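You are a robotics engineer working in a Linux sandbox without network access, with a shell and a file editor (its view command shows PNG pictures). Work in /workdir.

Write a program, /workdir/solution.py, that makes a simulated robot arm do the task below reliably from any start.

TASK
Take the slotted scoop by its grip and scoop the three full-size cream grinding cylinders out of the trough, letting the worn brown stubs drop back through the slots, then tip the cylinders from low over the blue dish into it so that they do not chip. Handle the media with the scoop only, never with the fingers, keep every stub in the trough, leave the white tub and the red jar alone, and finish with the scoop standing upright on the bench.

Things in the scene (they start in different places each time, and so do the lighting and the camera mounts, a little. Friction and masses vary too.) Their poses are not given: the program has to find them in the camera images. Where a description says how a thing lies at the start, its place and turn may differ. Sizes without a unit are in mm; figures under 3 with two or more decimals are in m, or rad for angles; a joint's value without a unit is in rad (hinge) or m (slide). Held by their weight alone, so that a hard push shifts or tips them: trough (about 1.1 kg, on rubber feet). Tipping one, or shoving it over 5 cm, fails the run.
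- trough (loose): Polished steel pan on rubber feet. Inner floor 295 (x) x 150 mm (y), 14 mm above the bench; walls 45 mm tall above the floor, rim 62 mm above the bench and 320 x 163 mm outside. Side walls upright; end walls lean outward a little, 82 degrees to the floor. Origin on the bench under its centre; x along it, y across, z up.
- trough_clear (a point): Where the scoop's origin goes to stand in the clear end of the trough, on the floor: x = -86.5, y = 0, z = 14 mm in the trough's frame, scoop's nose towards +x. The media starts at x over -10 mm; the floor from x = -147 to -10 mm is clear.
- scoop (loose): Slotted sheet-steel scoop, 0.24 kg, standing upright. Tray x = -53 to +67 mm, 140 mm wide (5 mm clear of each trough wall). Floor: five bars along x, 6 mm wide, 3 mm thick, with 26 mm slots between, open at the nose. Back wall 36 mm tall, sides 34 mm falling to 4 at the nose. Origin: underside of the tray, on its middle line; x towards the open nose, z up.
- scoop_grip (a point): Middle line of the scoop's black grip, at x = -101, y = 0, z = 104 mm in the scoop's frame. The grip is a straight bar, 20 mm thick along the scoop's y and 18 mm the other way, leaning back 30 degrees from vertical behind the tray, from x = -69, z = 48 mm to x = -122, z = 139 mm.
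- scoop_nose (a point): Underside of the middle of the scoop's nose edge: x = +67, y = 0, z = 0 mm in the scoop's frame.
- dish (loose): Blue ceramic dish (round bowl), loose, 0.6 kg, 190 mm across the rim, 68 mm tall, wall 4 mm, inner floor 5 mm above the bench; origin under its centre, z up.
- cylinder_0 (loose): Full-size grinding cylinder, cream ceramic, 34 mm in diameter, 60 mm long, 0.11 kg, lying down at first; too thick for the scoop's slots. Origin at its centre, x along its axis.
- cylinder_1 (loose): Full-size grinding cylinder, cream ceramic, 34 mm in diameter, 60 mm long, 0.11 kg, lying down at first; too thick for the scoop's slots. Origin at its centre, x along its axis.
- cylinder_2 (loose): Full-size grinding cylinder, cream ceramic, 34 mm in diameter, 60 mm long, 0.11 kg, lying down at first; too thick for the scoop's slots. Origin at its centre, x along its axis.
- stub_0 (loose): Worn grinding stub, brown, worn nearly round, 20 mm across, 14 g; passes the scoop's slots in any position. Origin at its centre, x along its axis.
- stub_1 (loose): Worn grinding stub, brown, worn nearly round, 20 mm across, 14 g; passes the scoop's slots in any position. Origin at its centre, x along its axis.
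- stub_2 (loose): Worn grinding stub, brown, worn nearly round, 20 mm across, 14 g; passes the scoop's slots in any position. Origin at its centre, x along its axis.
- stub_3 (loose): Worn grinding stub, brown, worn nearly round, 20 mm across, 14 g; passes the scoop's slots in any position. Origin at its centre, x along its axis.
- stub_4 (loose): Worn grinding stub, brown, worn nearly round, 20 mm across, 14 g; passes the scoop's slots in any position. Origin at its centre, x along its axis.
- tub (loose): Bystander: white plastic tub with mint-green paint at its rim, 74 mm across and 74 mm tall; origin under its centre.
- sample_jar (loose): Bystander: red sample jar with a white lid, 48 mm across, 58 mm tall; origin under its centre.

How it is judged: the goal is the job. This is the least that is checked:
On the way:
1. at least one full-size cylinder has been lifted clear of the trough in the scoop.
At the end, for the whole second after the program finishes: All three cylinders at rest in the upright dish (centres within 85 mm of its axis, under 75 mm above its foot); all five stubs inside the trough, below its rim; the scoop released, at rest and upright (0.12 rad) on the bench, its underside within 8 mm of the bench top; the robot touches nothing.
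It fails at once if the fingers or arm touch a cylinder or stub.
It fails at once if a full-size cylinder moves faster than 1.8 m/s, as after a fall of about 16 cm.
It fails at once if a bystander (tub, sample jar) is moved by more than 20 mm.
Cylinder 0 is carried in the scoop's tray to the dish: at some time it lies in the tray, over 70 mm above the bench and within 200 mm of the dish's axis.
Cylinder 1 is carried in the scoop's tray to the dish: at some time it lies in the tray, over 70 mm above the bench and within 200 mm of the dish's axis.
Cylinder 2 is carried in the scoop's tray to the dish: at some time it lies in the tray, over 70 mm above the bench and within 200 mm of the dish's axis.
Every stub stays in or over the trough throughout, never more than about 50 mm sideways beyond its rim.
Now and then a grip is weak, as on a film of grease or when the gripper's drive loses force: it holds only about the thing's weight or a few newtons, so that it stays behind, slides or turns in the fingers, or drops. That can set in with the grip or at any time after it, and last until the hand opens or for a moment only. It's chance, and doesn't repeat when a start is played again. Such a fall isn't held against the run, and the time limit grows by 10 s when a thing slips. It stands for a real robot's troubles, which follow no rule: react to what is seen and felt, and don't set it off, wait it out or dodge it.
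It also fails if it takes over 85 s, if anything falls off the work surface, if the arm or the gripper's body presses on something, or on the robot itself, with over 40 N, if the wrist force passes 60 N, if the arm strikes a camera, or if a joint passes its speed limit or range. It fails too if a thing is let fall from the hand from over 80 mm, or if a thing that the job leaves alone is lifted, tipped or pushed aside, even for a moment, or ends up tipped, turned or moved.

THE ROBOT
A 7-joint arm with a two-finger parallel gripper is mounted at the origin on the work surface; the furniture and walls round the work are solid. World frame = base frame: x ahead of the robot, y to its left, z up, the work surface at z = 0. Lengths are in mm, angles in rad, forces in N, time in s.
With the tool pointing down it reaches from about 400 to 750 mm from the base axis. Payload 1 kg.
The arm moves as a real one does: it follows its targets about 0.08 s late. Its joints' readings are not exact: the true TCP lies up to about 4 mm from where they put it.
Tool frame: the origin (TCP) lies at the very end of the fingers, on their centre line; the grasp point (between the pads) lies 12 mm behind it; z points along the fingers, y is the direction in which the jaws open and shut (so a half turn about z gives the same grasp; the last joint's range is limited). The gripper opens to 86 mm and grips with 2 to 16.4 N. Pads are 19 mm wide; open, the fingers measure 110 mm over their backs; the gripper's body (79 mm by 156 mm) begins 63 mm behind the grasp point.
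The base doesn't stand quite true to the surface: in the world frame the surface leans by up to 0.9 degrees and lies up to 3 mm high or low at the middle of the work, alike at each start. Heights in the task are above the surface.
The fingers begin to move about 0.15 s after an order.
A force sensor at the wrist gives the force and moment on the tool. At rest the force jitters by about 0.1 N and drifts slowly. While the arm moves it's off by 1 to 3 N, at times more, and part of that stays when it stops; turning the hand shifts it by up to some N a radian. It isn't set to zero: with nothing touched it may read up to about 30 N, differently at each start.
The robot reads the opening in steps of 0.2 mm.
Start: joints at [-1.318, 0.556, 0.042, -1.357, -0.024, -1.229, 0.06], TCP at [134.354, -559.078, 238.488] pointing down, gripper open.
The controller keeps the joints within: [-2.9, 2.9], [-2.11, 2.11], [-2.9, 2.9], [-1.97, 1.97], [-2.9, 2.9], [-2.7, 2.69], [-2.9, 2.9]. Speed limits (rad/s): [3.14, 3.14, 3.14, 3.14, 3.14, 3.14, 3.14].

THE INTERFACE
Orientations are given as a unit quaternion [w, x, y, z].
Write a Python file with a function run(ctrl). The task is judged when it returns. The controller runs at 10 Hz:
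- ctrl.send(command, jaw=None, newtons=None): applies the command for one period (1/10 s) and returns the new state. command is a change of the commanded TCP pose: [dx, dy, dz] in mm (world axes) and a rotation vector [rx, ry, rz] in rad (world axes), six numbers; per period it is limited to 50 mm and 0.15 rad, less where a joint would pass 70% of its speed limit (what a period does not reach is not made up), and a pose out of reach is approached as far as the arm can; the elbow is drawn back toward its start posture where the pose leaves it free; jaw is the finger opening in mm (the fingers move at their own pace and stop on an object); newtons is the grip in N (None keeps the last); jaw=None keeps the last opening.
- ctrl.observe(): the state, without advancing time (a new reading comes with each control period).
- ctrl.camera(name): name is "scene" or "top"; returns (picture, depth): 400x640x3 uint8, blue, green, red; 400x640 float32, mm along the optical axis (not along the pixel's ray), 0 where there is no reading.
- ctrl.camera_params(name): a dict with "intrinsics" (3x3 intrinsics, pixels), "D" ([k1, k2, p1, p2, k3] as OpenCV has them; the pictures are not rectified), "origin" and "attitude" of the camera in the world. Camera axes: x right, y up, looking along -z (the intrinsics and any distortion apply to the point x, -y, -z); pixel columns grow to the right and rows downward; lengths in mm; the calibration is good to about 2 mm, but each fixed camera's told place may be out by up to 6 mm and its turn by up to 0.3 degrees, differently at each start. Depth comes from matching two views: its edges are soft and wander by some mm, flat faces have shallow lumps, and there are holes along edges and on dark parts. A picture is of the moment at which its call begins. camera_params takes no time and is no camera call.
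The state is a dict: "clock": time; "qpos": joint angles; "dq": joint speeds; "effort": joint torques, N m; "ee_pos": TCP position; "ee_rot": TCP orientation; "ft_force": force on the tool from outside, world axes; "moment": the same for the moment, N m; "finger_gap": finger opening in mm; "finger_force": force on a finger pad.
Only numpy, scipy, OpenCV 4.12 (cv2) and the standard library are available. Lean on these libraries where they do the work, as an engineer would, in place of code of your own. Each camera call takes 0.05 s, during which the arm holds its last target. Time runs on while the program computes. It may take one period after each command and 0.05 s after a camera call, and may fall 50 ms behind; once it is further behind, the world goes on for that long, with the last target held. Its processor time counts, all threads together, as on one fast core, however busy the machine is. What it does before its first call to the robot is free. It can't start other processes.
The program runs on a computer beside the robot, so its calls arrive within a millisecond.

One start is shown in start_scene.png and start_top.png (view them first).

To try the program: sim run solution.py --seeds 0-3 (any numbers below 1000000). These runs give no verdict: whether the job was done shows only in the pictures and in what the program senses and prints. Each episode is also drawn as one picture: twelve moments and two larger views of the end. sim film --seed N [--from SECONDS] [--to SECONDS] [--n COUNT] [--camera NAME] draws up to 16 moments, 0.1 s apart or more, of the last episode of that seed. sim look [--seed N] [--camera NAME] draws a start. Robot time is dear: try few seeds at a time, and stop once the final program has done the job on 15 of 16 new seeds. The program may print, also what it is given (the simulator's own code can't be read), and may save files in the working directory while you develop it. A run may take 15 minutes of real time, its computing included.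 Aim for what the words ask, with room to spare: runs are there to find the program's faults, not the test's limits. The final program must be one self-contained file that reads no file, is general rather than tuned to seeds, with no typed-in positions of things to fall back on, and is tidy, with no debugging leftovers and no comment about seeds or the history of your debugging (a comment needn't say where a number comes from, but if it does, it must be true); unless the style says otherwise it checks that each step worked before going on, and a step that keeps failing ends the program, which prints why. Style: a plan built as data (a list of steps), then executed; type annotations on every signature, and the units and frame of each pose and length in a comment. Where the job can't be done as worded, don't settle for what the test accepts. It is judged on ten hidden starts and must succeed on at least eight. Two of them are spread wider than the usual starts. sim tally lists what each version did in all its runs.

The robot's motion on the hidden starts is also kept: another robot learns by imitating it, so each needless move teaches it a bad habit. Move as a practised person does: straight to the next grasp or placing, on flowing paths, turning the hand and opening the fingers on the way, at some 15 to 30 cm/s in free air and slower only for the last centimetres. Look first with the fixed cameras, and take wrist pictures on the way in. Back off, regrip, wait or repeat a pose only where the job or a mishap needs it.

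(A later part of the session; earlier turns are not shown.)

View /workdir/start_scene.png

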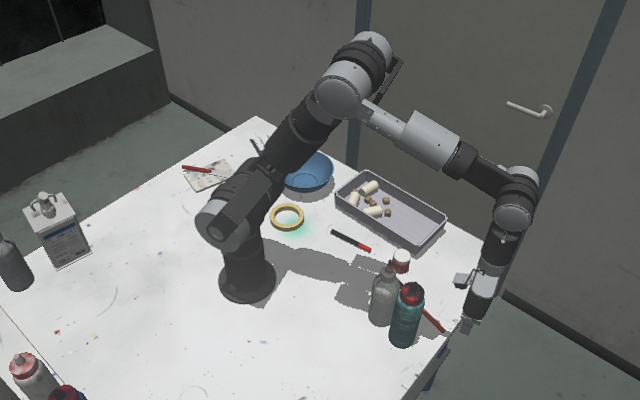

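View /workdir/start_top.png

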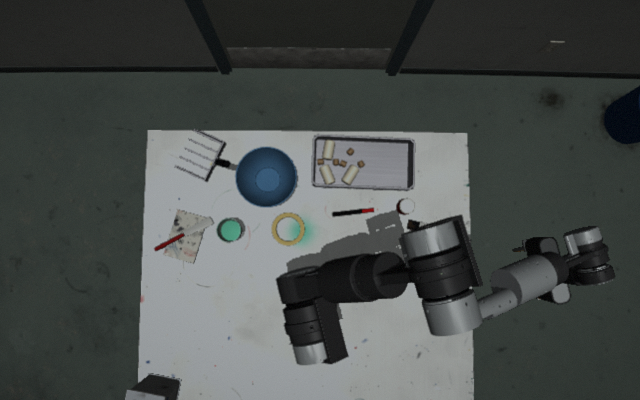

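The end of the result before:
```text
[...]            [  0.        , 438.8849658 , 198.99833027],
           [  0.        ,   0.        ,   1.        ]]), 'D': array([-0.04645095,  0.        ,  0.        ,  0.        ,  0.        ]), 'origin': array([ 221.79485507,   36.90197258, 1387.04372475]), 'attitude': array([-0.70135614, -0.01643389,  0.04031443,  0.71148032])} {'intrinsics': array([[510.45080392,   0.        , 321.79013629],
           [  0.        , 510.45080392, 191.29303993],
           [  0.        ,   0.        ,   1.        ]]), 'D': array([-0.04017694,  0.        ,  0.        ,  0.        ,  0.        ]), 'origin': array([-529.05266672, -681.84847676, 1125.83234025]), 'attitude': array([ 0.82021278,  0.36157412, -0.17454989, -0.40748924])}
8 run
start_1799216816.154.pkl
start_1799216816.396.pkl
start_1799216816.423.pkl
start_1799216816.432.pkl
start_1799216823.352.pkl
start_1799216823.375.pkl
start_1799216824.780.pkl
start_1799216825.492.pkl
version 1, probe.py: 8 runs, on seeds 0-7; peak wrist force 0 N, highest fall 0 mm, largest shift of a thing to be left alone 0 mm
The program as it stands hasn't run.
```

```bash
cd /workdir; cd data; mv start_1799216816.432.pkl s0.pkl; mv start_1799216816.396.pkl s1.pkl; mv start_1799216816.423.pkl s2.pkl; mv start_1799216816.154.pkl s3.pkl; mv start_1799216823.375.pkl s4.pkl; mv start_1799216823.352.pkl s5.pkl; mv start_1799216824.780.pkl s6.pkl; mv start_1799216825.492.pkl s7.pkl; cd ..
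cat > lib.py <<'E'
import numpy as np, cv2, pickle
from scipy.spatial.transform import Rotation as R
def cam(p):
    q=p['attitude']; Rm=R.from_quat([q[1],q[2],q[3],q[0]]).as_matrix()@np.diag([1,-1,-1])
    return p['intrinsics'],p['D'],Rm,p['origin']
def cloud(depth,p):
    K,D,Rm,o=cam(p)
    u,v=np.meshgrid(np.arange(640),np.arange(400))
    n=cv2.undistortPoints(np.stack([u,v],-1).reshape(-1,1,2).astype(np.float64),K,D).reshape(400,640,2)
    r=np.concatenate([n,np.ones((400,640,1))],-1)@Rm.T
    P=o+r*depth[...,None]; P[depth==0]=np.nan
    return P
def proj(P,p):
    K,D,Rm,o=cam(p)
    c=(np.asarray(P,float).reshape(-1,3)-o)@Rm
    return cv2.projectPoints(c,np.zeros(3),np.zeros(3),K,D)[0].reshape(-1,2)
def load(s): return pickle.load(open(f'data/s{s}.pkl','rb'))
E
python3 -c "
from lib import *
d=load(0)
out=[]
for n,(x0,x1,y0,y1) in (('top',(140,490,115,260)),('scene',(170,520,90,300))):
  img,dep=d[n][0]; P=cloud(dep,d[n+'_p'])
  z=P[...,2]
  c=cv2.applyColorMap(np.clip((np.nan_to_num(z)+15)*255/150,0,255).astype(np.uint8),cv2.COLORMAP_TURBO); c[dep==0]=0
  o=np.vstack([cv2.resize(a[y0:y1,x0:x1],None,fx=4,fy=4,interpolation=cv2.INTER_NEAREST) for a in (img,c)])
  cv2.imwrite(n+'.png',o)
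  print(np.nanstd(d[n][0][1][250:260,200:220]-d[n][1][1][250:260,200:220]),np.std(d[n][0][0][250:260,200:220].astype(float)-d[n][1][0][250:260,200:220]))
P=cloud(d['top'][0][1],d['top_p'])
for uv in [(150,390),(205,138),(475,140),(480,390),(300,165),(380,170),(180,158),(253,208),(401,229)]: print(uv,P[uv[1],uv[0]])
"
```

View /workdir/top.png

View /workdir/scene.png

```text
195.67404 1.470766995671155
173.40991 1.4944108835554193
(150, 390) [-205.31770619  494.03682937  101.93803203]
(205, 138) [564.14588553 386.08189223 -37.20749983]
(475, 140) [nan nan nan]
(480, 390) [-240.07439585 -497.30225037   -2.1528003 ]
(300, 165) [467.11973743  68.38762053   2.17724875]
(380, 170) [ 448.77206161 -185.82404334   21.80135202]
(180, 158) [488.82691549 455.57229753   2.1142281 ]
(253, 208) [325.58402782 213.0121593   34.21222016]
(401, 229) [ 261.05295709 -242.59874038   55.2094187 ]
```

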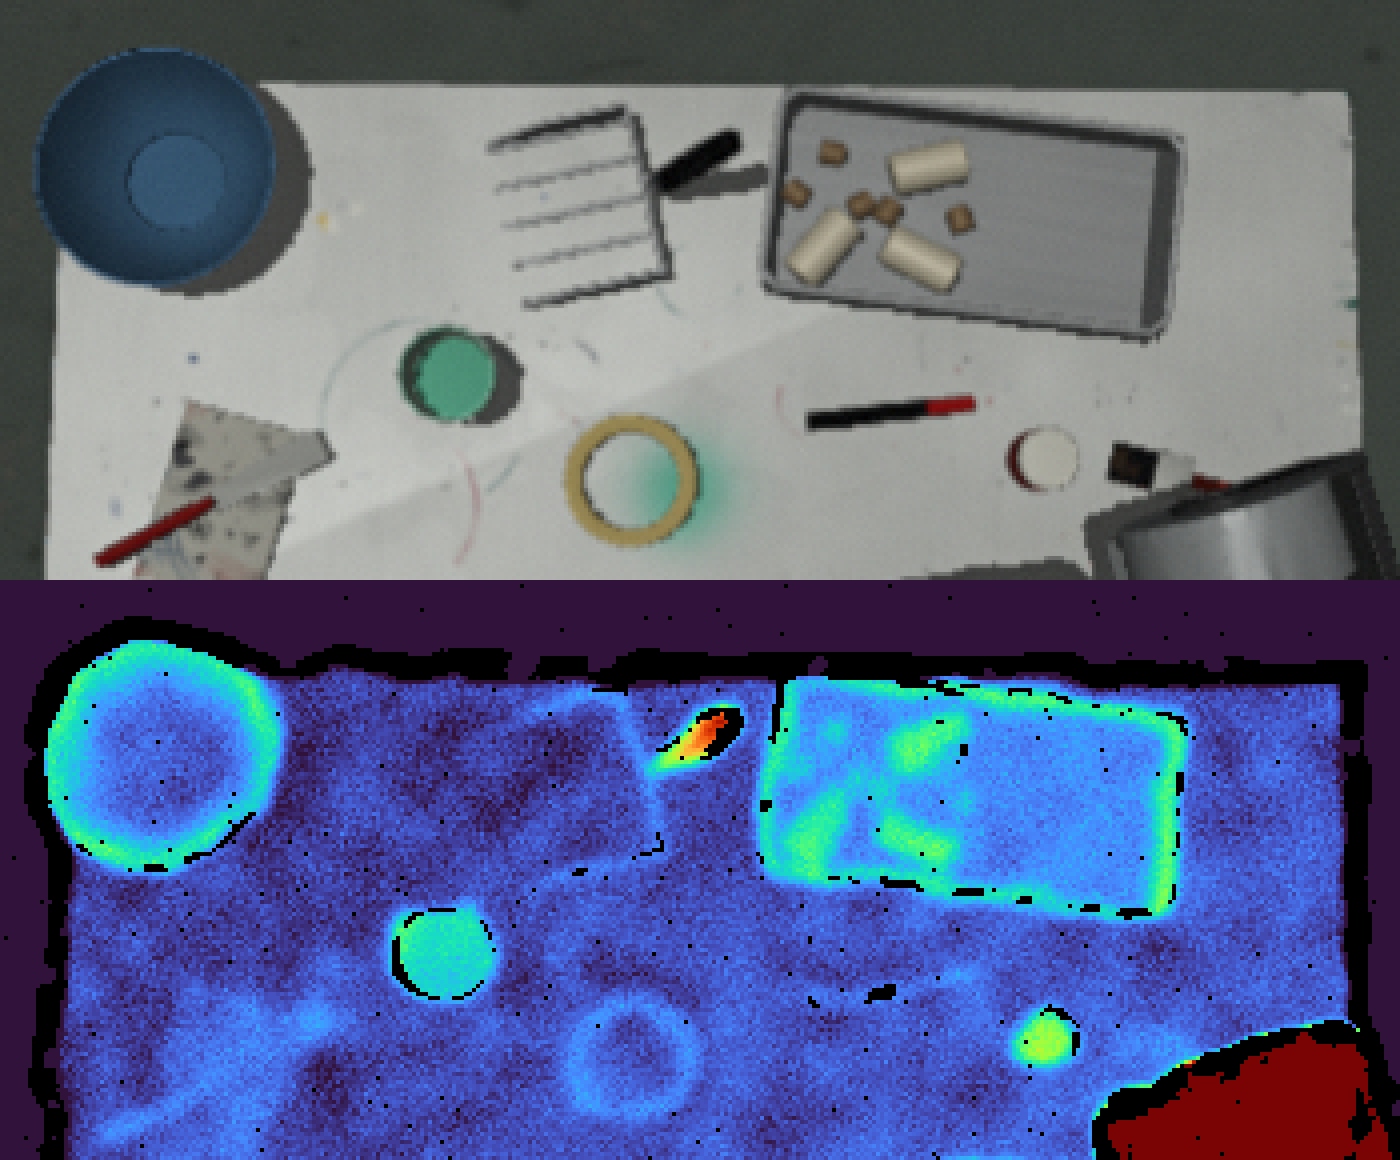

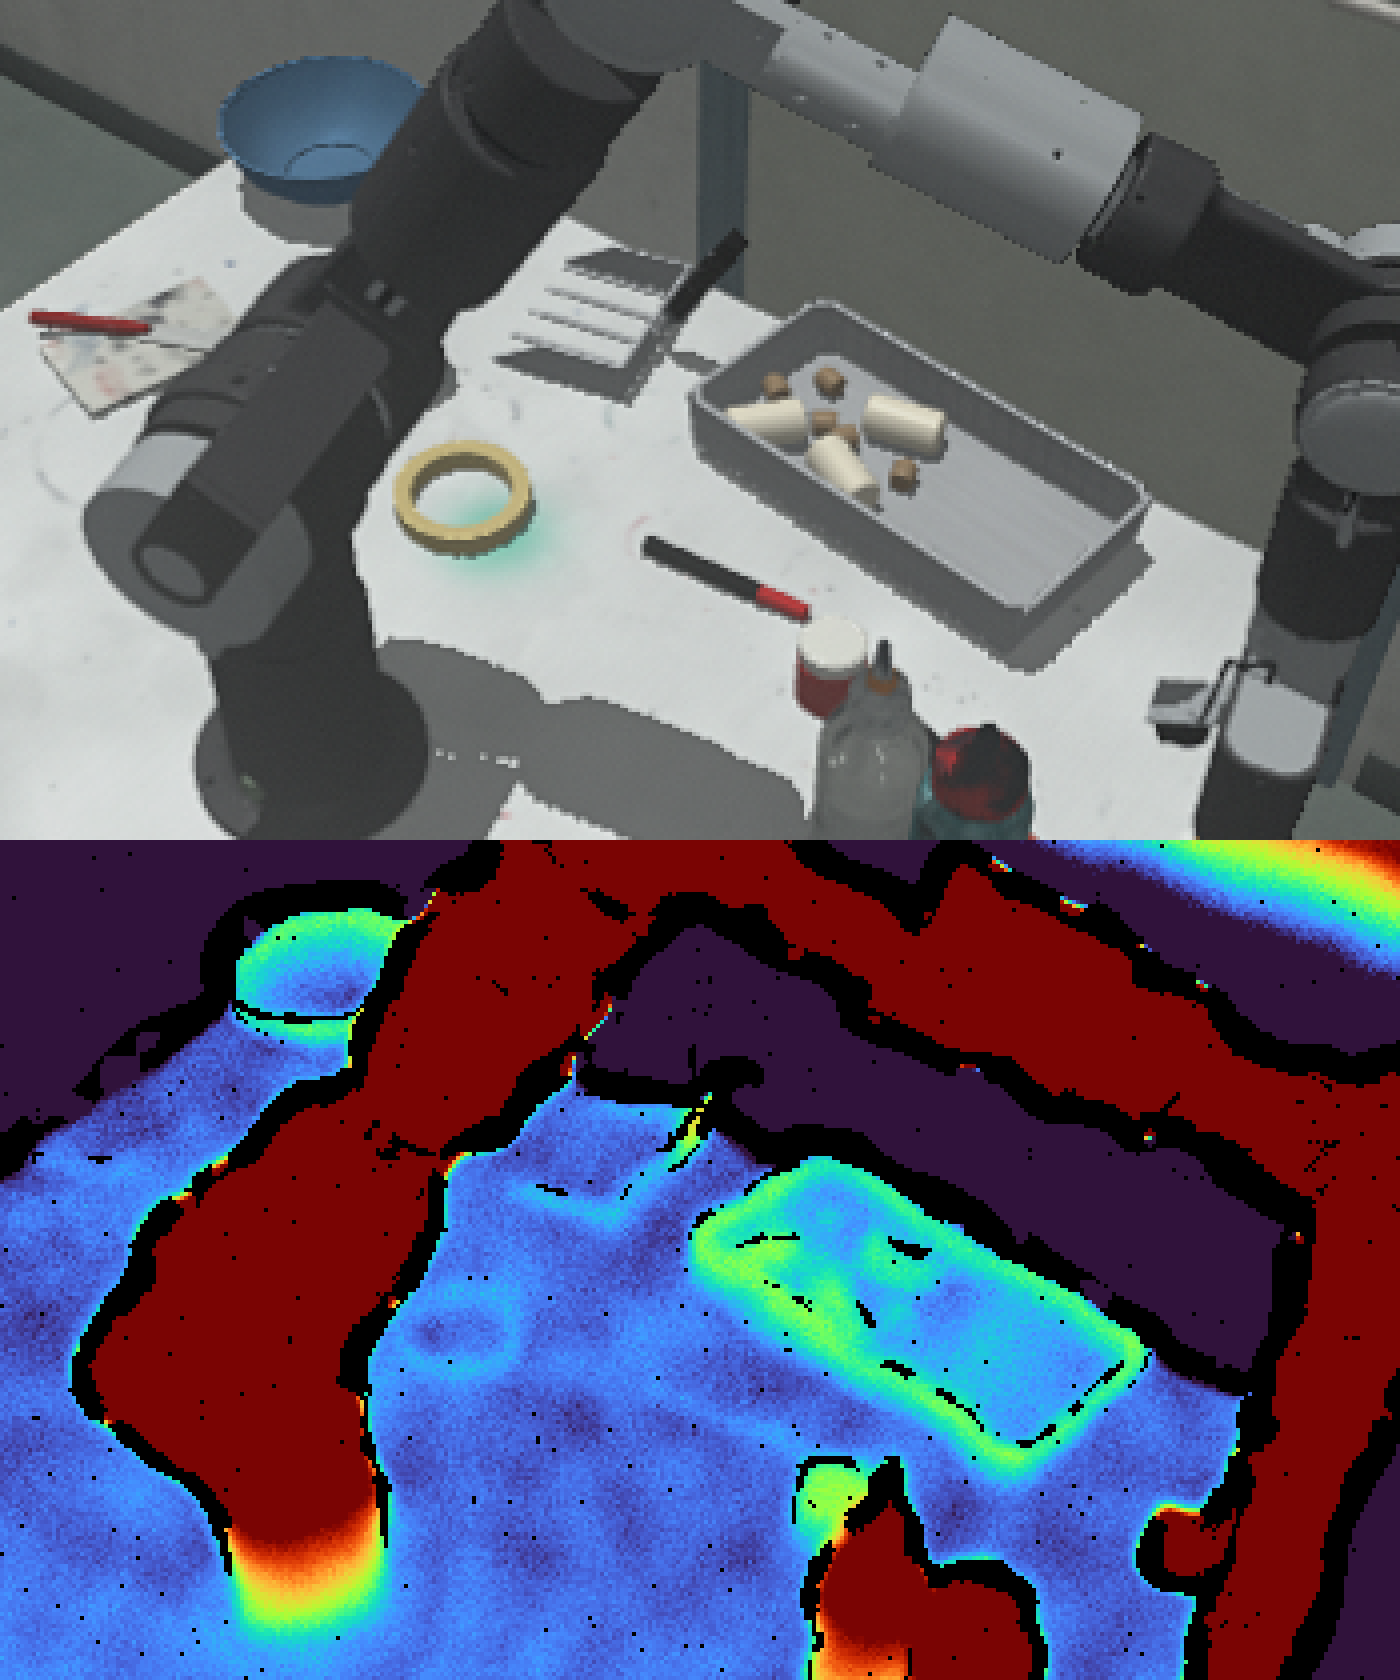

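```bash
cd /workdir; python3 -c "
from lib import *
rows=[]
for s in range(8):
  d=load(s); p=d['top_p']
  for n in ('top','scene'):
    P=cloud(d[n][0][1],d[n+'_p']).reshape(-1,3); m=(P[:,0]>-150)&(P[:,0]<540)&(abs(P[:,1])<450)&(abs(P[:,2])<20)
    Q=P[m]
    for it in range(6):
      A=np.c_[Q[:,0]-450,Q[:,1],np.ones(len(Q))]; c=np.linalg.lstsq(A,Q[:,2],rcond=None)[0]; r=Q[:,2]-A@c; Q=Q[abs(r)<max(2*r.std(),4)]
    print(s,n,np.round(np.degrees(c[:2]),2),round(c[2],1),round(r.std(),2),end=' | ')
  print()
  X,Y=np.meshgrid(np.arange(620,340,-1.),np.arange(580,-520,-1.),indexing='ij')
  uv=proj(np.stack([X,Y,0*X],-1),p).reshape(*X.shape,2).astype(np.float32)
  rows.append(cv2.remap(d['top'][0][0],uv[...,0],uv[...,1],cv2.INTER_CUBIC))
cv2.imwrite('m.png',np.vstack(rows[:4]));cv2.imwrite('m2.png',np.vstack(rows[4:]))
"
```

View /workdir/m.png

View /workdir/m2.png

```text
0 top [-0.26 -0.46] -2.4 3.42 | 0 scene [-0.3  -0.03] 2.6 3.27 | 
1 top [-0.19 -0.1 ] -4.8 3.58 | 1 scene [-0.04 -0.15] 4.3 3.11 | 
2 top [ 0.01 -0.3 ] 8.3 3.47 | 2 scene [-0.1  -0.09] 6.0 3.19 | 
3 top [-0.05 -0.52] -5.9 3.53 | 3 scene [-0.06 -0.61] -3.4 3.32 | 
4 top [-0.34 -0.36] -6.6 3.56 | 4 scene [-0.09 -0.46] 1.5 3.44 | 
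5 top [-0.06 -0.36] -2.8 3.81 | 5 scene [-0.26 -0.46] -2.0 3.16 | 
6 top [ 0.11 -0.55] -2.5 3.67 | 6 scene [ 0.05 -0.23] 0.1 3.18 | 
7 top [ 0.2  -0.26] -2.0 3.43 | 7 scene [ 0.2  -0.07] -5.5 3.37 |
```

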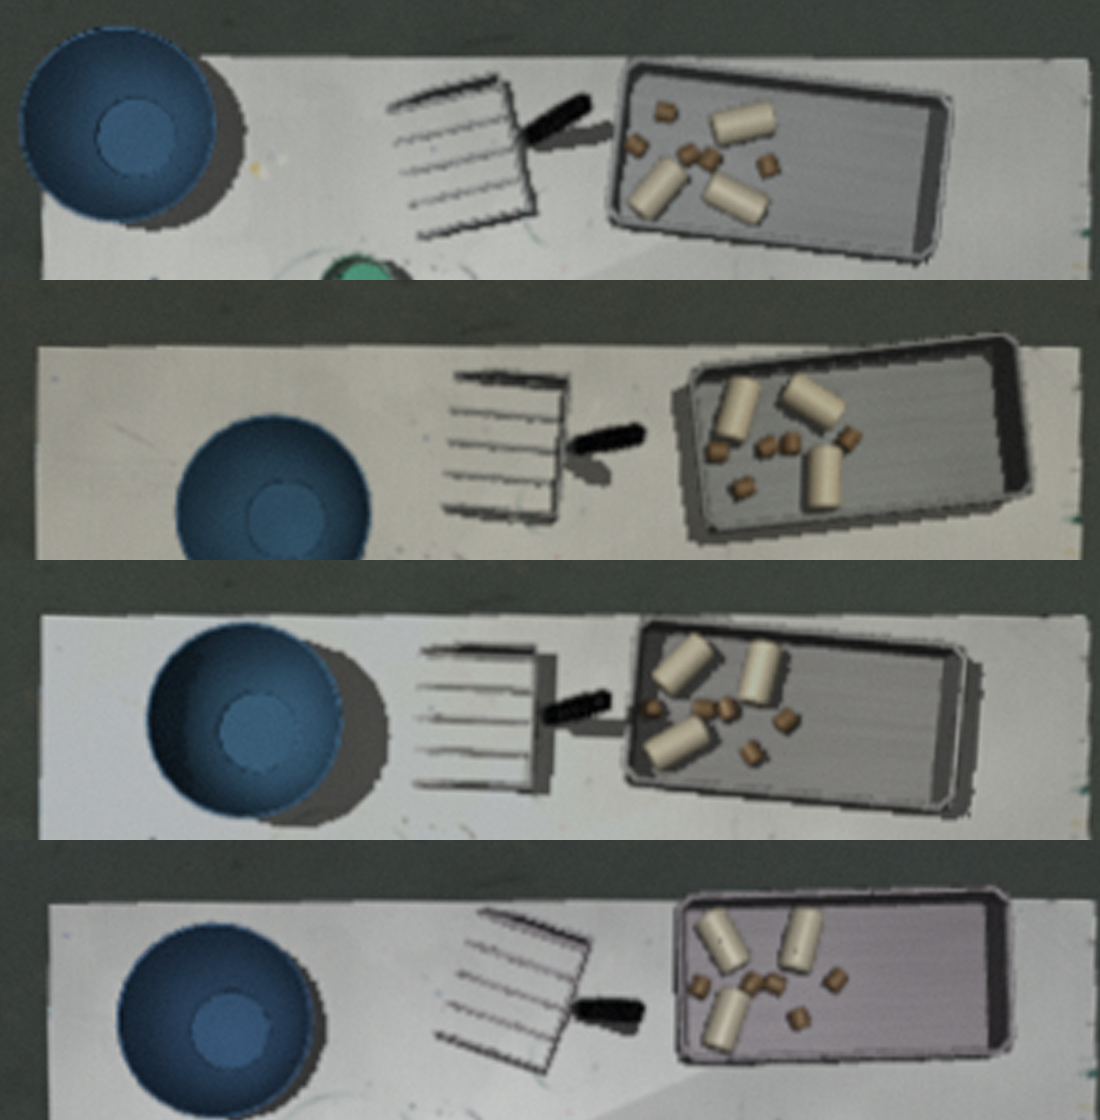

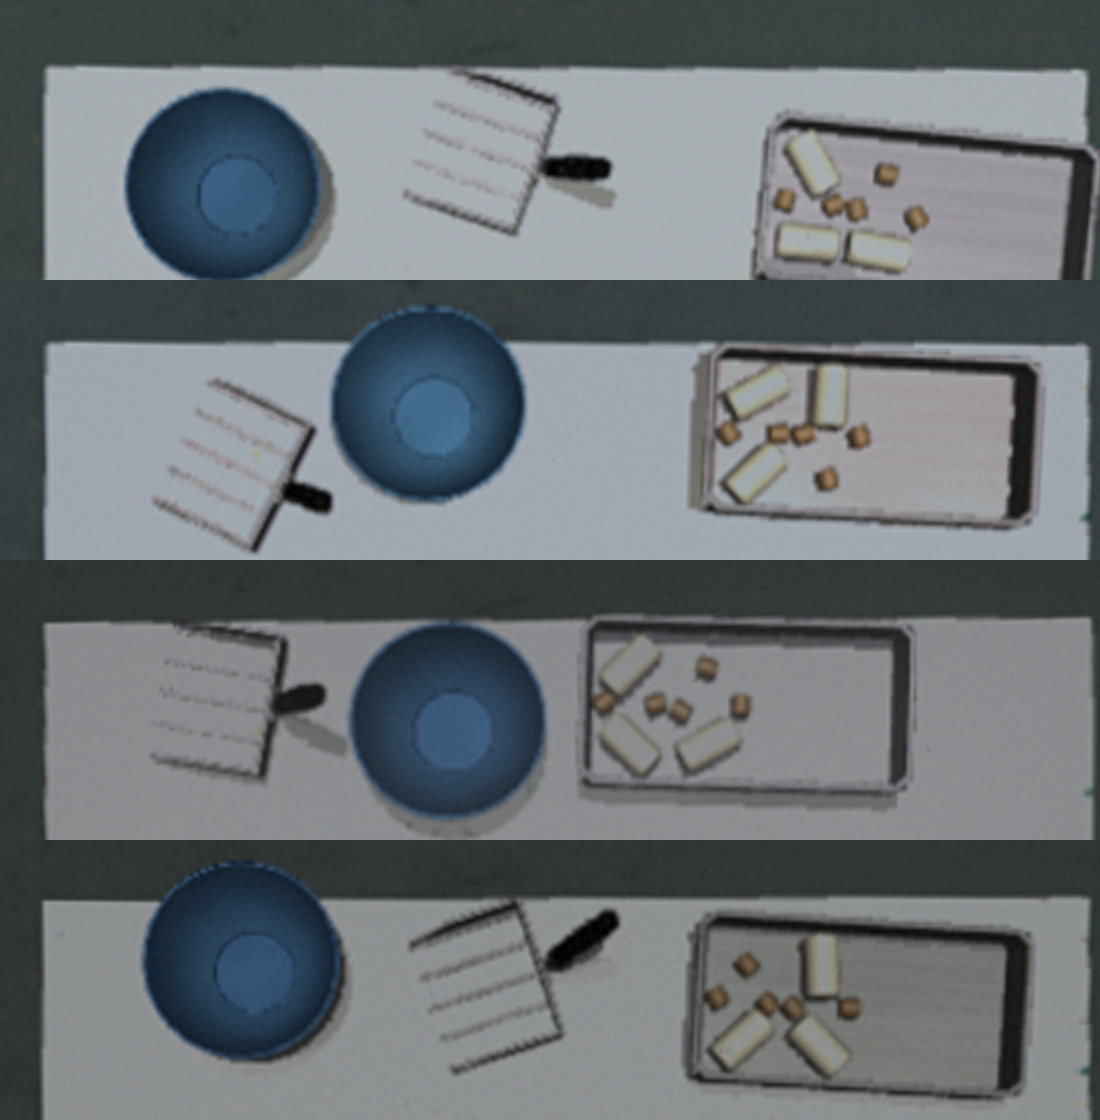

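```bash
cd /workdir; cat > vis.py <<'E'
from __future__ import annotations
import numpy as np, cv2, itertools
from dataclasses import dataclass
from scipy.spatial.transform import Rotation
from scipy import ndimage, optimize
Array=np.ndarray

def pose(pos=(0,0,0), yaw=0., pitch=0., roll=0.):
    T=np.eye(4); T[:3,:3]=Rotation.from_euler('ZYX',[yaw,pitch,roll]).as_matrix(); T[:3,3]=pos; return T
def apply(T,P): return np.asarray(P,float)@T[:3,:3].T+T[:3,3]
def yaw_of(T): return float(np.arctan2(-T[0,1],T[1,1]))

class View:
    def __init__(self,picture,depth,params):
        K,D=np.asarray(params['intrinsics']),np.asarray(params['D'])
        mx,my=cv2.initUndistortRectifyMap(K,D,None,K,depth.shape[::-1],cv2.CV_32FC1)
        self.K=K
        self.bgr=cv2.remap(picture,mx,my,cv2.INTER_CUBIC)
        self.depth=cv2.remap(depth,mx,my,cv2.INTER_NEAREST)
        self.rot=Rotation.from_quat(params['attitude'],scalar_first=True).as_matrix()@np.diag([1,-1,-1])
        self.origin=np.asarray(params['origin'],float)
        self.grey=cv2.GaussianBlur(cv2.cvtColor(self.bgr,cv2.COLOR_BGR2GRAY).astype(np.float32),(0,0),0.6)
    def project(self,P):
        c=(P-self.origin)@self.rot@self.K.T
        return c[...,:2]/c[...,2:]
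    def rays(self,uv):
        return np.concatenate([uv,np.ones_like(uv[...,:1])],-1)@np.linalg.inv(self.K).T@self.rot.T
    def cloud(self):
        v,u=np.indices(self.depth.shape,dtype=float)
        P=self.origin+self.rays(np.stack([u,v],-1))*self.depth[...,None]
        P[self.depth==0]=np.nan
        return P
    def at_height(self,uv,z):
        r=self.rays(np.asarray(uv,float)); return self.origin+r*((z-self.origin[2])/r[...,2:])
    def sample(self,uv):
        return cv2.remap(self.grey,uv.astype(np.float32),None,cv2.INTER_LINEAR,borderMode=cv2.BORDER_REPLICATE)

def bench_frame(view):
    P=view.cloud()[::3,::3].reshape(-1,3)
    P=P[(np.abs(P[:,2])<20)&(np.hypot(P[:,0],P[:,1])<750)]
    for _ in range(5):
        A=np.c_[P[:,:2],np.ones(len(P))]; c=np.linalg.lstsq(A,P[:,2],rcond=None)[0]; r=P[:,2]-A@c
        P=P[np.abs(r)<max(2*r.std(),4)]
    return c

def box(x,y,z): return np.array(list(itertools.product(x,y,z)),float)
AX=np.array([-0.5,0,0.866]); AC=np.array([0.866,0,0.5])
HANDLE=np.array([e+a*AC+[0,b,0] for e in (np.array([-69,0,48.]),np.array([-122,0,139.])) for a in(-9,9) for b in(-10,10)])
SIDES=[np.array([[x,s*y,z] for x,z in((-53,0),(-53,34),(67,4),(67,0)) for y in(66,70)],float) for s in(-1,1)]
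BACK=box((-53,-50),(-70,70),(0,36))
BARS=[box((-50,67),(y-3,y+3),(0,3)) for y in(-32,0,32)]
SCOOP=[(HANDLE,2.),(BACK,1.)]+[(s,1.) for s in SIDES]+[(b,1.) for b in BARS]

def outline(view,T,parts,step=5.):
    pts,nrm,wts=[],[],[]
    for V,w in parts:
        uv=view.project(apply(T,V)); idx=cv2.convexHull(uv.astype(np.float32),returnPoints=False).ravel()
        for a,b in zip(idx,np.roll(idx,-1)):
            d=uv[b]-uv[a]; L=np.linalg.norm(d)
            if L<1: continue
            n=max(1,round(L/1.5)); t=(np.arange(n)[:,None]+.5)/n
            pts.append(V[a]+t*(V[b]-V[a])); nrm.append(np.tile([d[1]/L,-d[0]/L],(n,1))); wts.append(np.full(n,w*L/n))
    return np.vstack(pts),np.vstack(nrm),np.concatenate(wts)

def contrast(view,Ts,edges,reach=0.8):
    pts,nrm,w=edges
    uv=view.project(pts@Ts[:,:3,:3].transpose(0,2,1)+Ts[:,None,:3,3])
    o,i=view.sample(uv+reach*nrm),view.sample(uv-reach*nrm)
    return np.tanh(4*(o-i)/(o+i+20))@w/w.sum()

def planar(T,d):
    Ts=np.tile(np.eye(4),(len(d),1,1))
    Ts[:,:3,:3]=Rotation.from_rotvec(np.outer(d[:,2],[0,0,1])).as_matrix()@T[:3,:3]
    Ts[:,:3,3]=T[:3,3]+np.c_[d[:,:2],np.zeros(len(d))]
    return Ts
def refine(view,T,partsf,span=(8,8,.08),rounds=5):
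    g=np.array(list(itertools.product(np.linspace(-1,1,5),repeat=3)))
    span=np.array(span,float)
    for k in range(rounds):
        e=outline(view,T,partsf(view,T)); Ts=planar(T,g*span); s=contrast(view,Ts,e,max(.8,span[0]/6))
        T=Ts[s.argmax()]; span=span*.5
    return T,s.max()

def trough_parts(view,T):
    eye=apply(np.linalg.inv(T),view.origin); parts=[]
    for s in(-1,1):
        if s*eye[1]<75-60: parts.append((box((-135,135),(s*75,),(14,59)),1.))
        if s*eye[0]<147-60: parts.append((np.array([[s*x,y,z] for x,z in((147.5,14),(153.8,59)) for y in(-62,62)]),1.))
    return parts
E
cat > t1.py <<'E'
from vis import *
import lib,time
rows=[]
for s in range(8):
    d=lib.load(s); t0=time.time()
    top=View(*d['top'][0],d['top_p']); sc=View(*d['scene'][0],d['scene_p'])
    c=bench_frame(top); P=top.cloud(); h=P[...,2]-(P[...,0]*c[0]+P[...,1]*c[1]+c[2])
    hs=cv2.GaussianBlur(np.nan_to_num(h,nan=30).clip(-20,200).astype(np.float32),(0,0),1)
    hsv=cv2.cvtColor(top.bgr,cv2.COLOR_BGR2HSV)
    vis=np.hstack([hsv[100:260,130:510,k] for k in range(3)])
    rows.append(vis)
cv2.imwrite('m.png',np.vstack(rows))
E
python3 t1.py
```

View /workdir/m.png

```bash
cd /workdir; python3 -c "
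from lib import *
for s in range(8):
  d=load(s); im=d['top'][0][0]; hsv=cv2.cvtColor(cv2.GaussianBlur(im,(0,0),.7),cv2.COLOR_BGR2HSV)
  print(s,'bench',im[300:320,190:220].mean((0,1)).round())
rows=[]
for s in (2,5,6):
  d=load(s)
  rows.append(np.hstack([cv2.resize(d['top'][0][0][120:200,310:470],None,fx=5,fy=5,interpolation=cv2.INTER_NEAREST),cv2.resize(d['scene'][0][0][155:255,300:480],None,fx=4,fy=4,interpolation=cv2.INTER_NEAREST)]))
cv2.imwrite('m2.png',cv2.convertScaleAbs(np.vstack(rows),alpha=1.3))
"
```

View /workdir/m2.png

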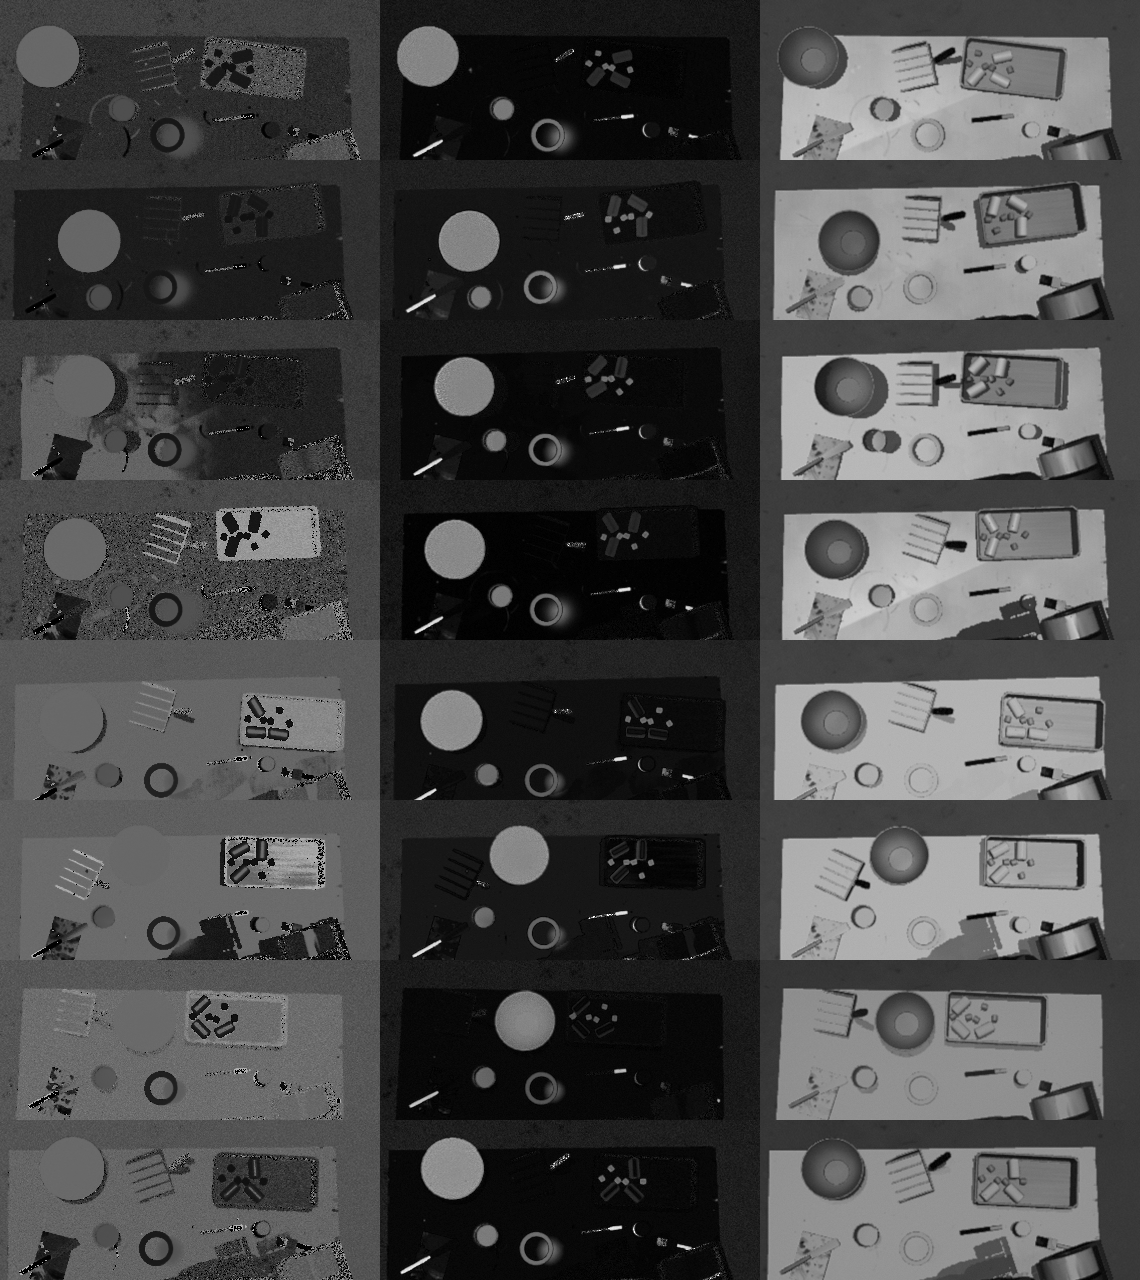

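```text
0 bench [173. 177. 175.]
1 bench [144. 155. 156.]
2 bench [180. 178. 174.]
3 bench [174. 175. 174.]
4 bench [175. 171. 164.]
5 bench [173. 164. 157.]
6 bench [143. 140. 138.]
7 bench [144. 142. 140.]
```

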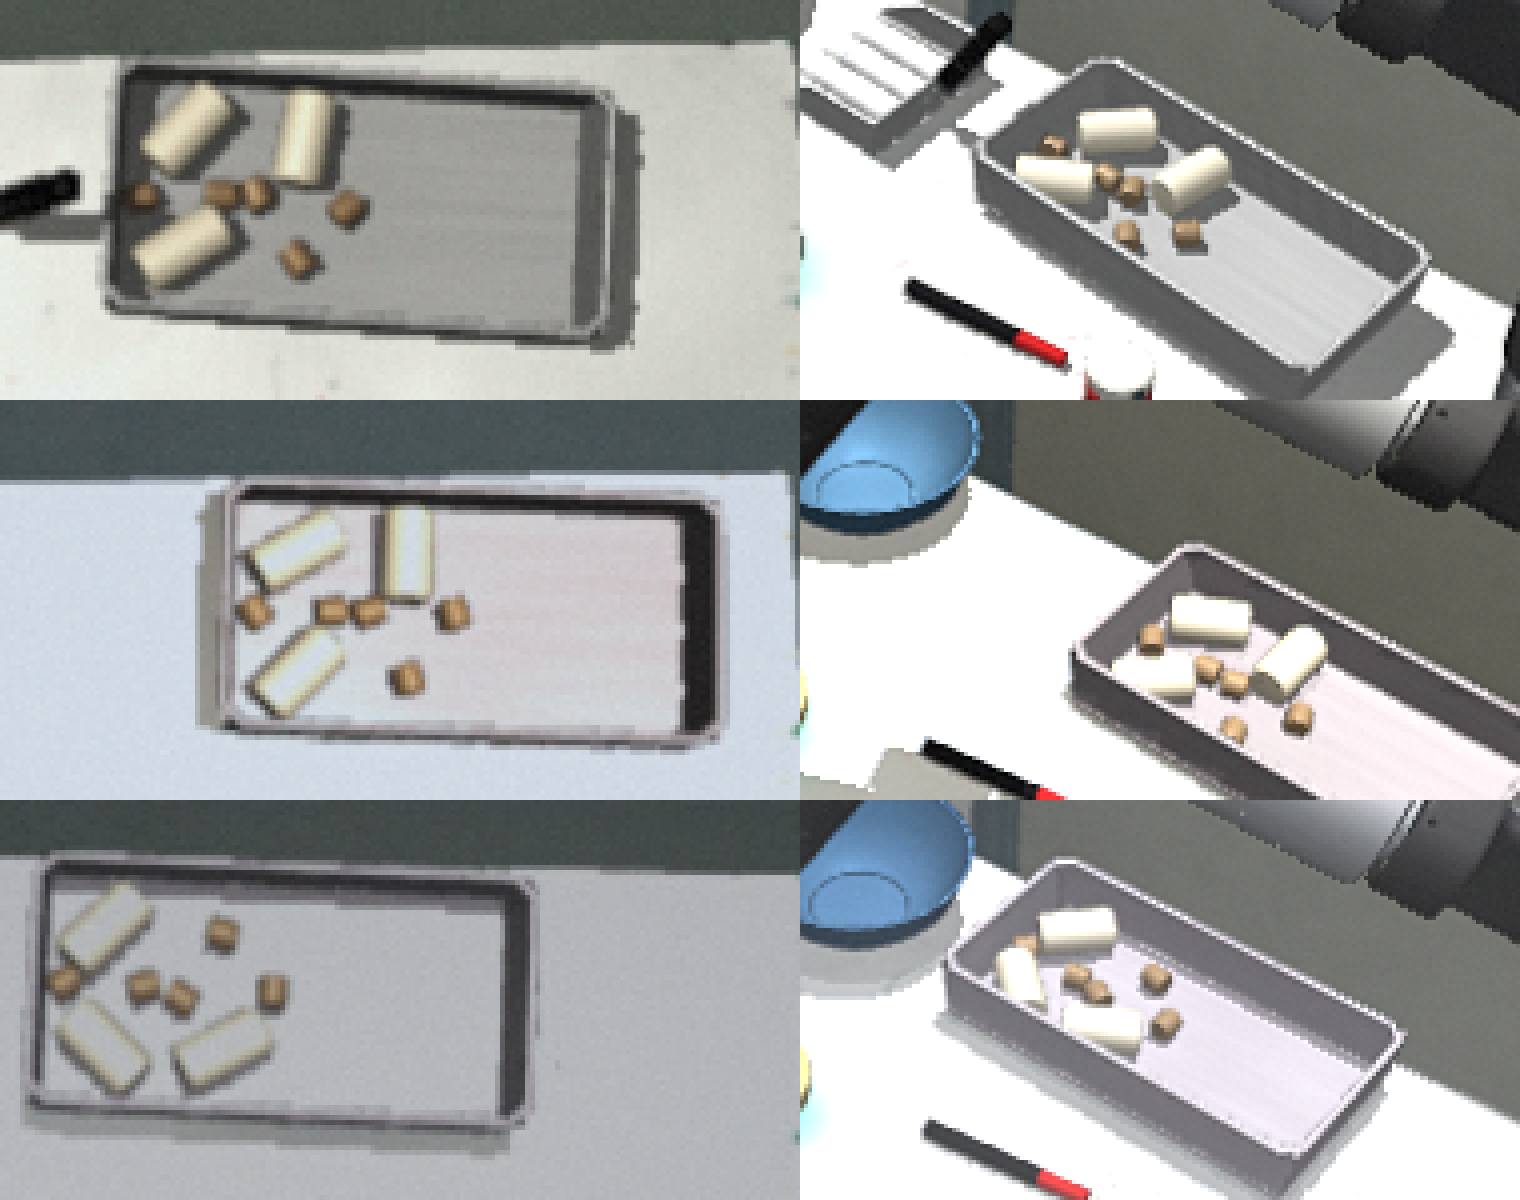

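```bash
cd /workdir; cat >> vis.py <<'E'

RIM=[(box((-140,140),(s*78.3-2.6,s*78.3+2.6),(60,)),-1.) for s in(-1,1)]+[(box((s*157-2.6,s*157+2.6),(-64,64),(60,)),-1.) for s in(-1,1)]
def trough_parts(view,T):
    eye=apply(np.linalg.inv(T),view.origin); parts=list(RIM)
    for s in(-1,1):
        if s*eye[1]<-100: parts.append((box((-135,135),(s*75,),(14,58)),.5))
        if s*eye[0]<100: parts.append((np.array([[s*x,y,z] for x,z in((147.5,14),(153.8,58)) for y in(-62,62)]),.5))
    return parts
def contrast(view,Ts,edges,reach=0.8):
    pts,nrm,w=edges
    uv=view.project(pts@Ts[:,:3,:3].transpose(0,2,1)+Ts[:,None,:3,3])
    o,i=view.sample(uv+reach*nrm),view.sample(uv-reach*nrm)
    return np.tanh(4*(o-i)/(o+i+20))@w/np.abs(w).sum()

def level(view):
    """re-express camera in bench frame"""
    c=bench_frame(view); n=np.array([-c[0],-c[1],1]); n/=np.linalg.norm(n)
    Rb=Rotation.align_vectors([n],[[0,0,1]])[0].as_matrix()
    mid=np.array([450,0,0.]); o=mid+[0,0,c[0]*450+c[2]]
    view.origin=Rb.T@(view.origin-o)+mid; view.rot=Rb.T@view.rot
    return c

def find_dish(view):
    hsv=cv2.cvtColor(cv2.GaussianBlur(view.bgr,(0,0),.7),cv2.COLOR_BGR2HSV)
    m=cv2.inRange(hsv,(95,80,20),(120,255,255))
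    best=None
    for c in cv2.findContours(m,cv2.RETR_EXTERNAL,cv2.CHAIN_APPROX_NONE)[0]:
        if len(c)<60: continue
        P=view.at_height(c[:,0],67)[:,:2]
        f=optimize.least_squares(lambda x:np.linalg.norm(P-x,axis=1)-94,P.mean(0),loss='cauchy',f_scale=2)
        share=np.sum(np.abs(f.fun)<4)
        if best is None or share>best[0]: best=(share,f.x,np.median(f.fun))
    return best
def brown(view):
    b,g,r=cv2.split(view.bgr.astype(np.float32))
    return ((r-b)>0.3*r+4)&(r>1.12*g)&(g>1.05*b)
def find_trough(view):
    P=view.cloud(); ok=(P[...,2]>28)&(P[...,2]<75)&(np.hypot(P[...,0],P[...,1])<900)
    cell=5; n=400
    g=np.zeros((n,n),np.float32); ij=(P[ok][:,:2]/cell+n/2).astype(int); g[ij[:,1],ij[:,0]]=1
    best=(-1e9,)
    for yaw in np.arange(0,np.pi,np.radians(4)):
        k=np.zeros((81,81),np.float32)
        cv2.polylines(k,[cv2.boxPoints(((40,40),(310/cell,152/cell),np.degrees(yaw))).round().astype(np.int32)],True,1,1)
        r=cv2.filter2D(g,-1,k/k.sum()); _,v,_,loc=cv2.minMaxLoc(r)
        if v>best[0]: best=(v,loc,yaw)
    T=pose([*((np.array(best[1])+.5-n/2)*cell),0],best[2])
    T,s=refine(view,T,trough_parts,(8,8,.05),6)
    v,u=np.nonzero(brown(view)); Q=apply(np.linalg.inv(T),view.at_height(np.c_[u,v],30))
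    Q=Q[(abs(Q[:,0])<150)&(abs(Q[:,1])<75)]
    if Q[:,0].mean()<0: T=T@pose(yaw=np.pi)
    return T,s,best[0],len(Q)
def find_scoop(view):
    P=view.cloud()
    bench=np.median(view.grey[abs(P[...,2])<8])
    lab,n=ndimage.label(cv2.morphologyEx((view.grey<0.25*bench).astype(np.uint8),cv2.MORPH_OPEN,np.ones((3,3))))
    best=(None,-1); c=0
    for i,sl in enumerate(ndimage.find_objects(lab)):
        m=lab[sl]==i+1
        z=P[sl][m][:,2]; z=z[np.isfinite(z)]
        if not 25<m.sum()<500 or (len(z) and not 25<np.median(z)<150): continue
        v,u=np.nonzero(m); mid=view.at_height([u.mean()+sl[1].start,v.mean()+sl[0].start],95); c+=1
        cand=[]
        for yaw in np.arange(0,2*np.pi,.15):
            T=pose(mid,yaw)@pose((96,0,-95)); cand.append((contrast(view,T[None],outline(view,T,SCOOP),2.)[0],yaw,T))
        for _,_,T in sorted(cand,key=lambda a:-a[0])[:3]:
            r=refine(view,T,lambda v,T:SCOOP,(10,10,.12),6)
            if r[1]>best[1]: best=r
    return best+(c,)
def draw(view,T,parts,im,k):
    for V,w in parts:
        uv=(view.project(apply(T,V))+.5)*k-.5
        cv2.polylines(im,[cv2.convexHull((uv*16).astype(np.int32))],True,(0,0,255) if w>0 else (0,255,0),1,cv2.LINE_AA,4)
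E
cat > t1.py <<'E'
from vis import *
import lib,time
np.set_printoptions(precision=1,suppress=True)
rows=[]
for s in range(8):
    d=lib.load(s); t0=time.process_time()
    top=View(*d['top'][0],d['top_p']); sc=View(*d['scene'][0],d['scene_p']); level(top); level(sc)
    t1=time.process_time();D=find_dish(top); T=find_trough(top);t2=time.process_time(); S=find_scoop(top);t3=time.process_time()
    T2=refine(sc,T[0],trough_parts,(12,12,.03),6); S2=refine(sc,S[0],lambda v,T:SCOOP,(12,12,.03),6)
    f=lambda T:(T[:2,3],round(np.degrees(yaw_of(T)),1))
    print(s,'dish',D,np.array([t1-t0,t2-t1,t3-t2])*1e3); print('  T',f(T[0]),np.round(T[1:],2).tolist(),'sc',T2[0][:2,3]-T[0][:2,3],f(T2[0])[1],round(T2[1],2)); print('  S',f(S[0]),np.round(S[1:],2).tolist(),'sc',S2[0][:2,3]-S[0][:2,3],f(S2[0])[1],round(S2[1],2))
    k=4; im=cv2.resize(top.bgr,None,fx=k,fy=k,interpolation=cv2.INTER_CUBIC); draw(top,T[0],trough_parts(top,T[0]),im,k); draw(top,S[0],SCOOP,im,k)
    rows.append(im[120*k:215*k,160*k:490*k])
cv2.imwrite('m.png',np.vstack(rows[:4]));cv2.imwrite('m2.png',np.vstack(rows[4:]))
E
python3 t1.py
```

View /workdir/m2.png

```text
0 dish (np.int64(164), array([483.9, 443.8]), np.float64(-1.1236172302367535)) [  76.  1822.8  319.8]
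  T (array([ 453.5, -189.5]), np.float64(83.1)) [0.32, 0.8, 120.0] sc [-8.1 -0.4] 83.1 0.42
  S (array([462.4, 111.3]), np.float64(103.5)) [0.44, 3.0] sc [-9.9  1.3] 101.1 0.37
1 dish (np.int64(95), array([378.5, 298.2]), np.float64(-2.9790686402958286)) [  53.1 1825.6  301.9]
  T (array([ 460.4, -269.8]), np.float64(95.8)) [0.35, 0.59, 144.0] sc [ 1.5 -6.6] 96.2 0.31
  S (array([452.9,  72.3]), np.float64(84.8)) [0.5, 3.0] sc [  0.9 -12. ] 84.6 0.51
2 dish (np.int64(100), array([443.8, 318.7]), np.float64(-3.3372800843923187)) [  59.3 1834.2  128.9]
  T (array([ 457.1, -202.4]), np.float64(84.7)) [0.38, 0.83, 127.0] sc [-13.3   3. ] 84.6 0.47
  S (array([458.3,  94.1]), np.float64(87.8)) [0.42, 1.0] sc [-13.5   5.6] 87.0 0.49
3 dish (np.int64(149), array([429.7, 350.3]), np.float64(-1.9371879620928425)) [  86.3 1793.2  210. ]
  T (array([ 477. , -261.9]), np.float64(91.2)) [0.34, 0.65, 114.0] sc [-0.9 15.4] 91.2 0.46
  S (array([467.6,  61.5]), np.float64(70.5)) [0.45, 2.0] sc [-1.7  5.2] 69.4 0.49
4 dish (np.int64(144), array([424.1, 343. ]), np.float64(-2.4736346916603154)) [  77.2 1891.2  437.8]
  T (array([ 401.9, -334.1]), np.float64(83.9)) [0.35, 0.76, 132.0] sc [1.3 1.5] 84.5 0.33
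  S (array([467.1,  92. ]), np.float64(71.3)) [0.35, 4.0] sc [-3.4  0.6] 70.7 0.41
5 dish (np.int64(151), array([484.9, 145.8]), np.float64(-2.060565416078205)) [  44.7 1813.3  202.4]
  T (array([ 456.6, -280. ]), np.float64(87.1)) [0.37, 0.72, 132.0] sc [1.9 1.7] 87.2 0.52
  S (array([432.5, 340.8]), np.float64(63.6)) [0.35, 2.0] sc [-0.6  6.2] 63.8 0.11
6 dish (np.int64(137), array([449. , 128.1]), np.float64(-2.719439299127174)) [ 128.  1784.2  200.1]
  T (array([ 467. , -159.9]), np.float64(88.5)) [0.41, 0.64, 41.0] sc [3.8 8.2] 88.6 0.42
  S (array([478.2, 356. ]), np.float64(80.6)) [0.34, 2.0] sc [ 5.6 21.9] 79.2 0.08
7 dish (np.int64(169), array([488.7, 324.4]), np.float64(-0.8210377216117735)) [  67.3 1827.4  198.3]
  T (array([ 448.8, -269.6]), np.float64(86.3)) [0.3, 0.78, 125.0] sc [-3.8  2.8] 86.3 0.46
  S (array([471.1,  90.4]), np.float64(108.5)) [0.47, 2.0] sc [-3.2 -1.5] 106.7 0.38
```

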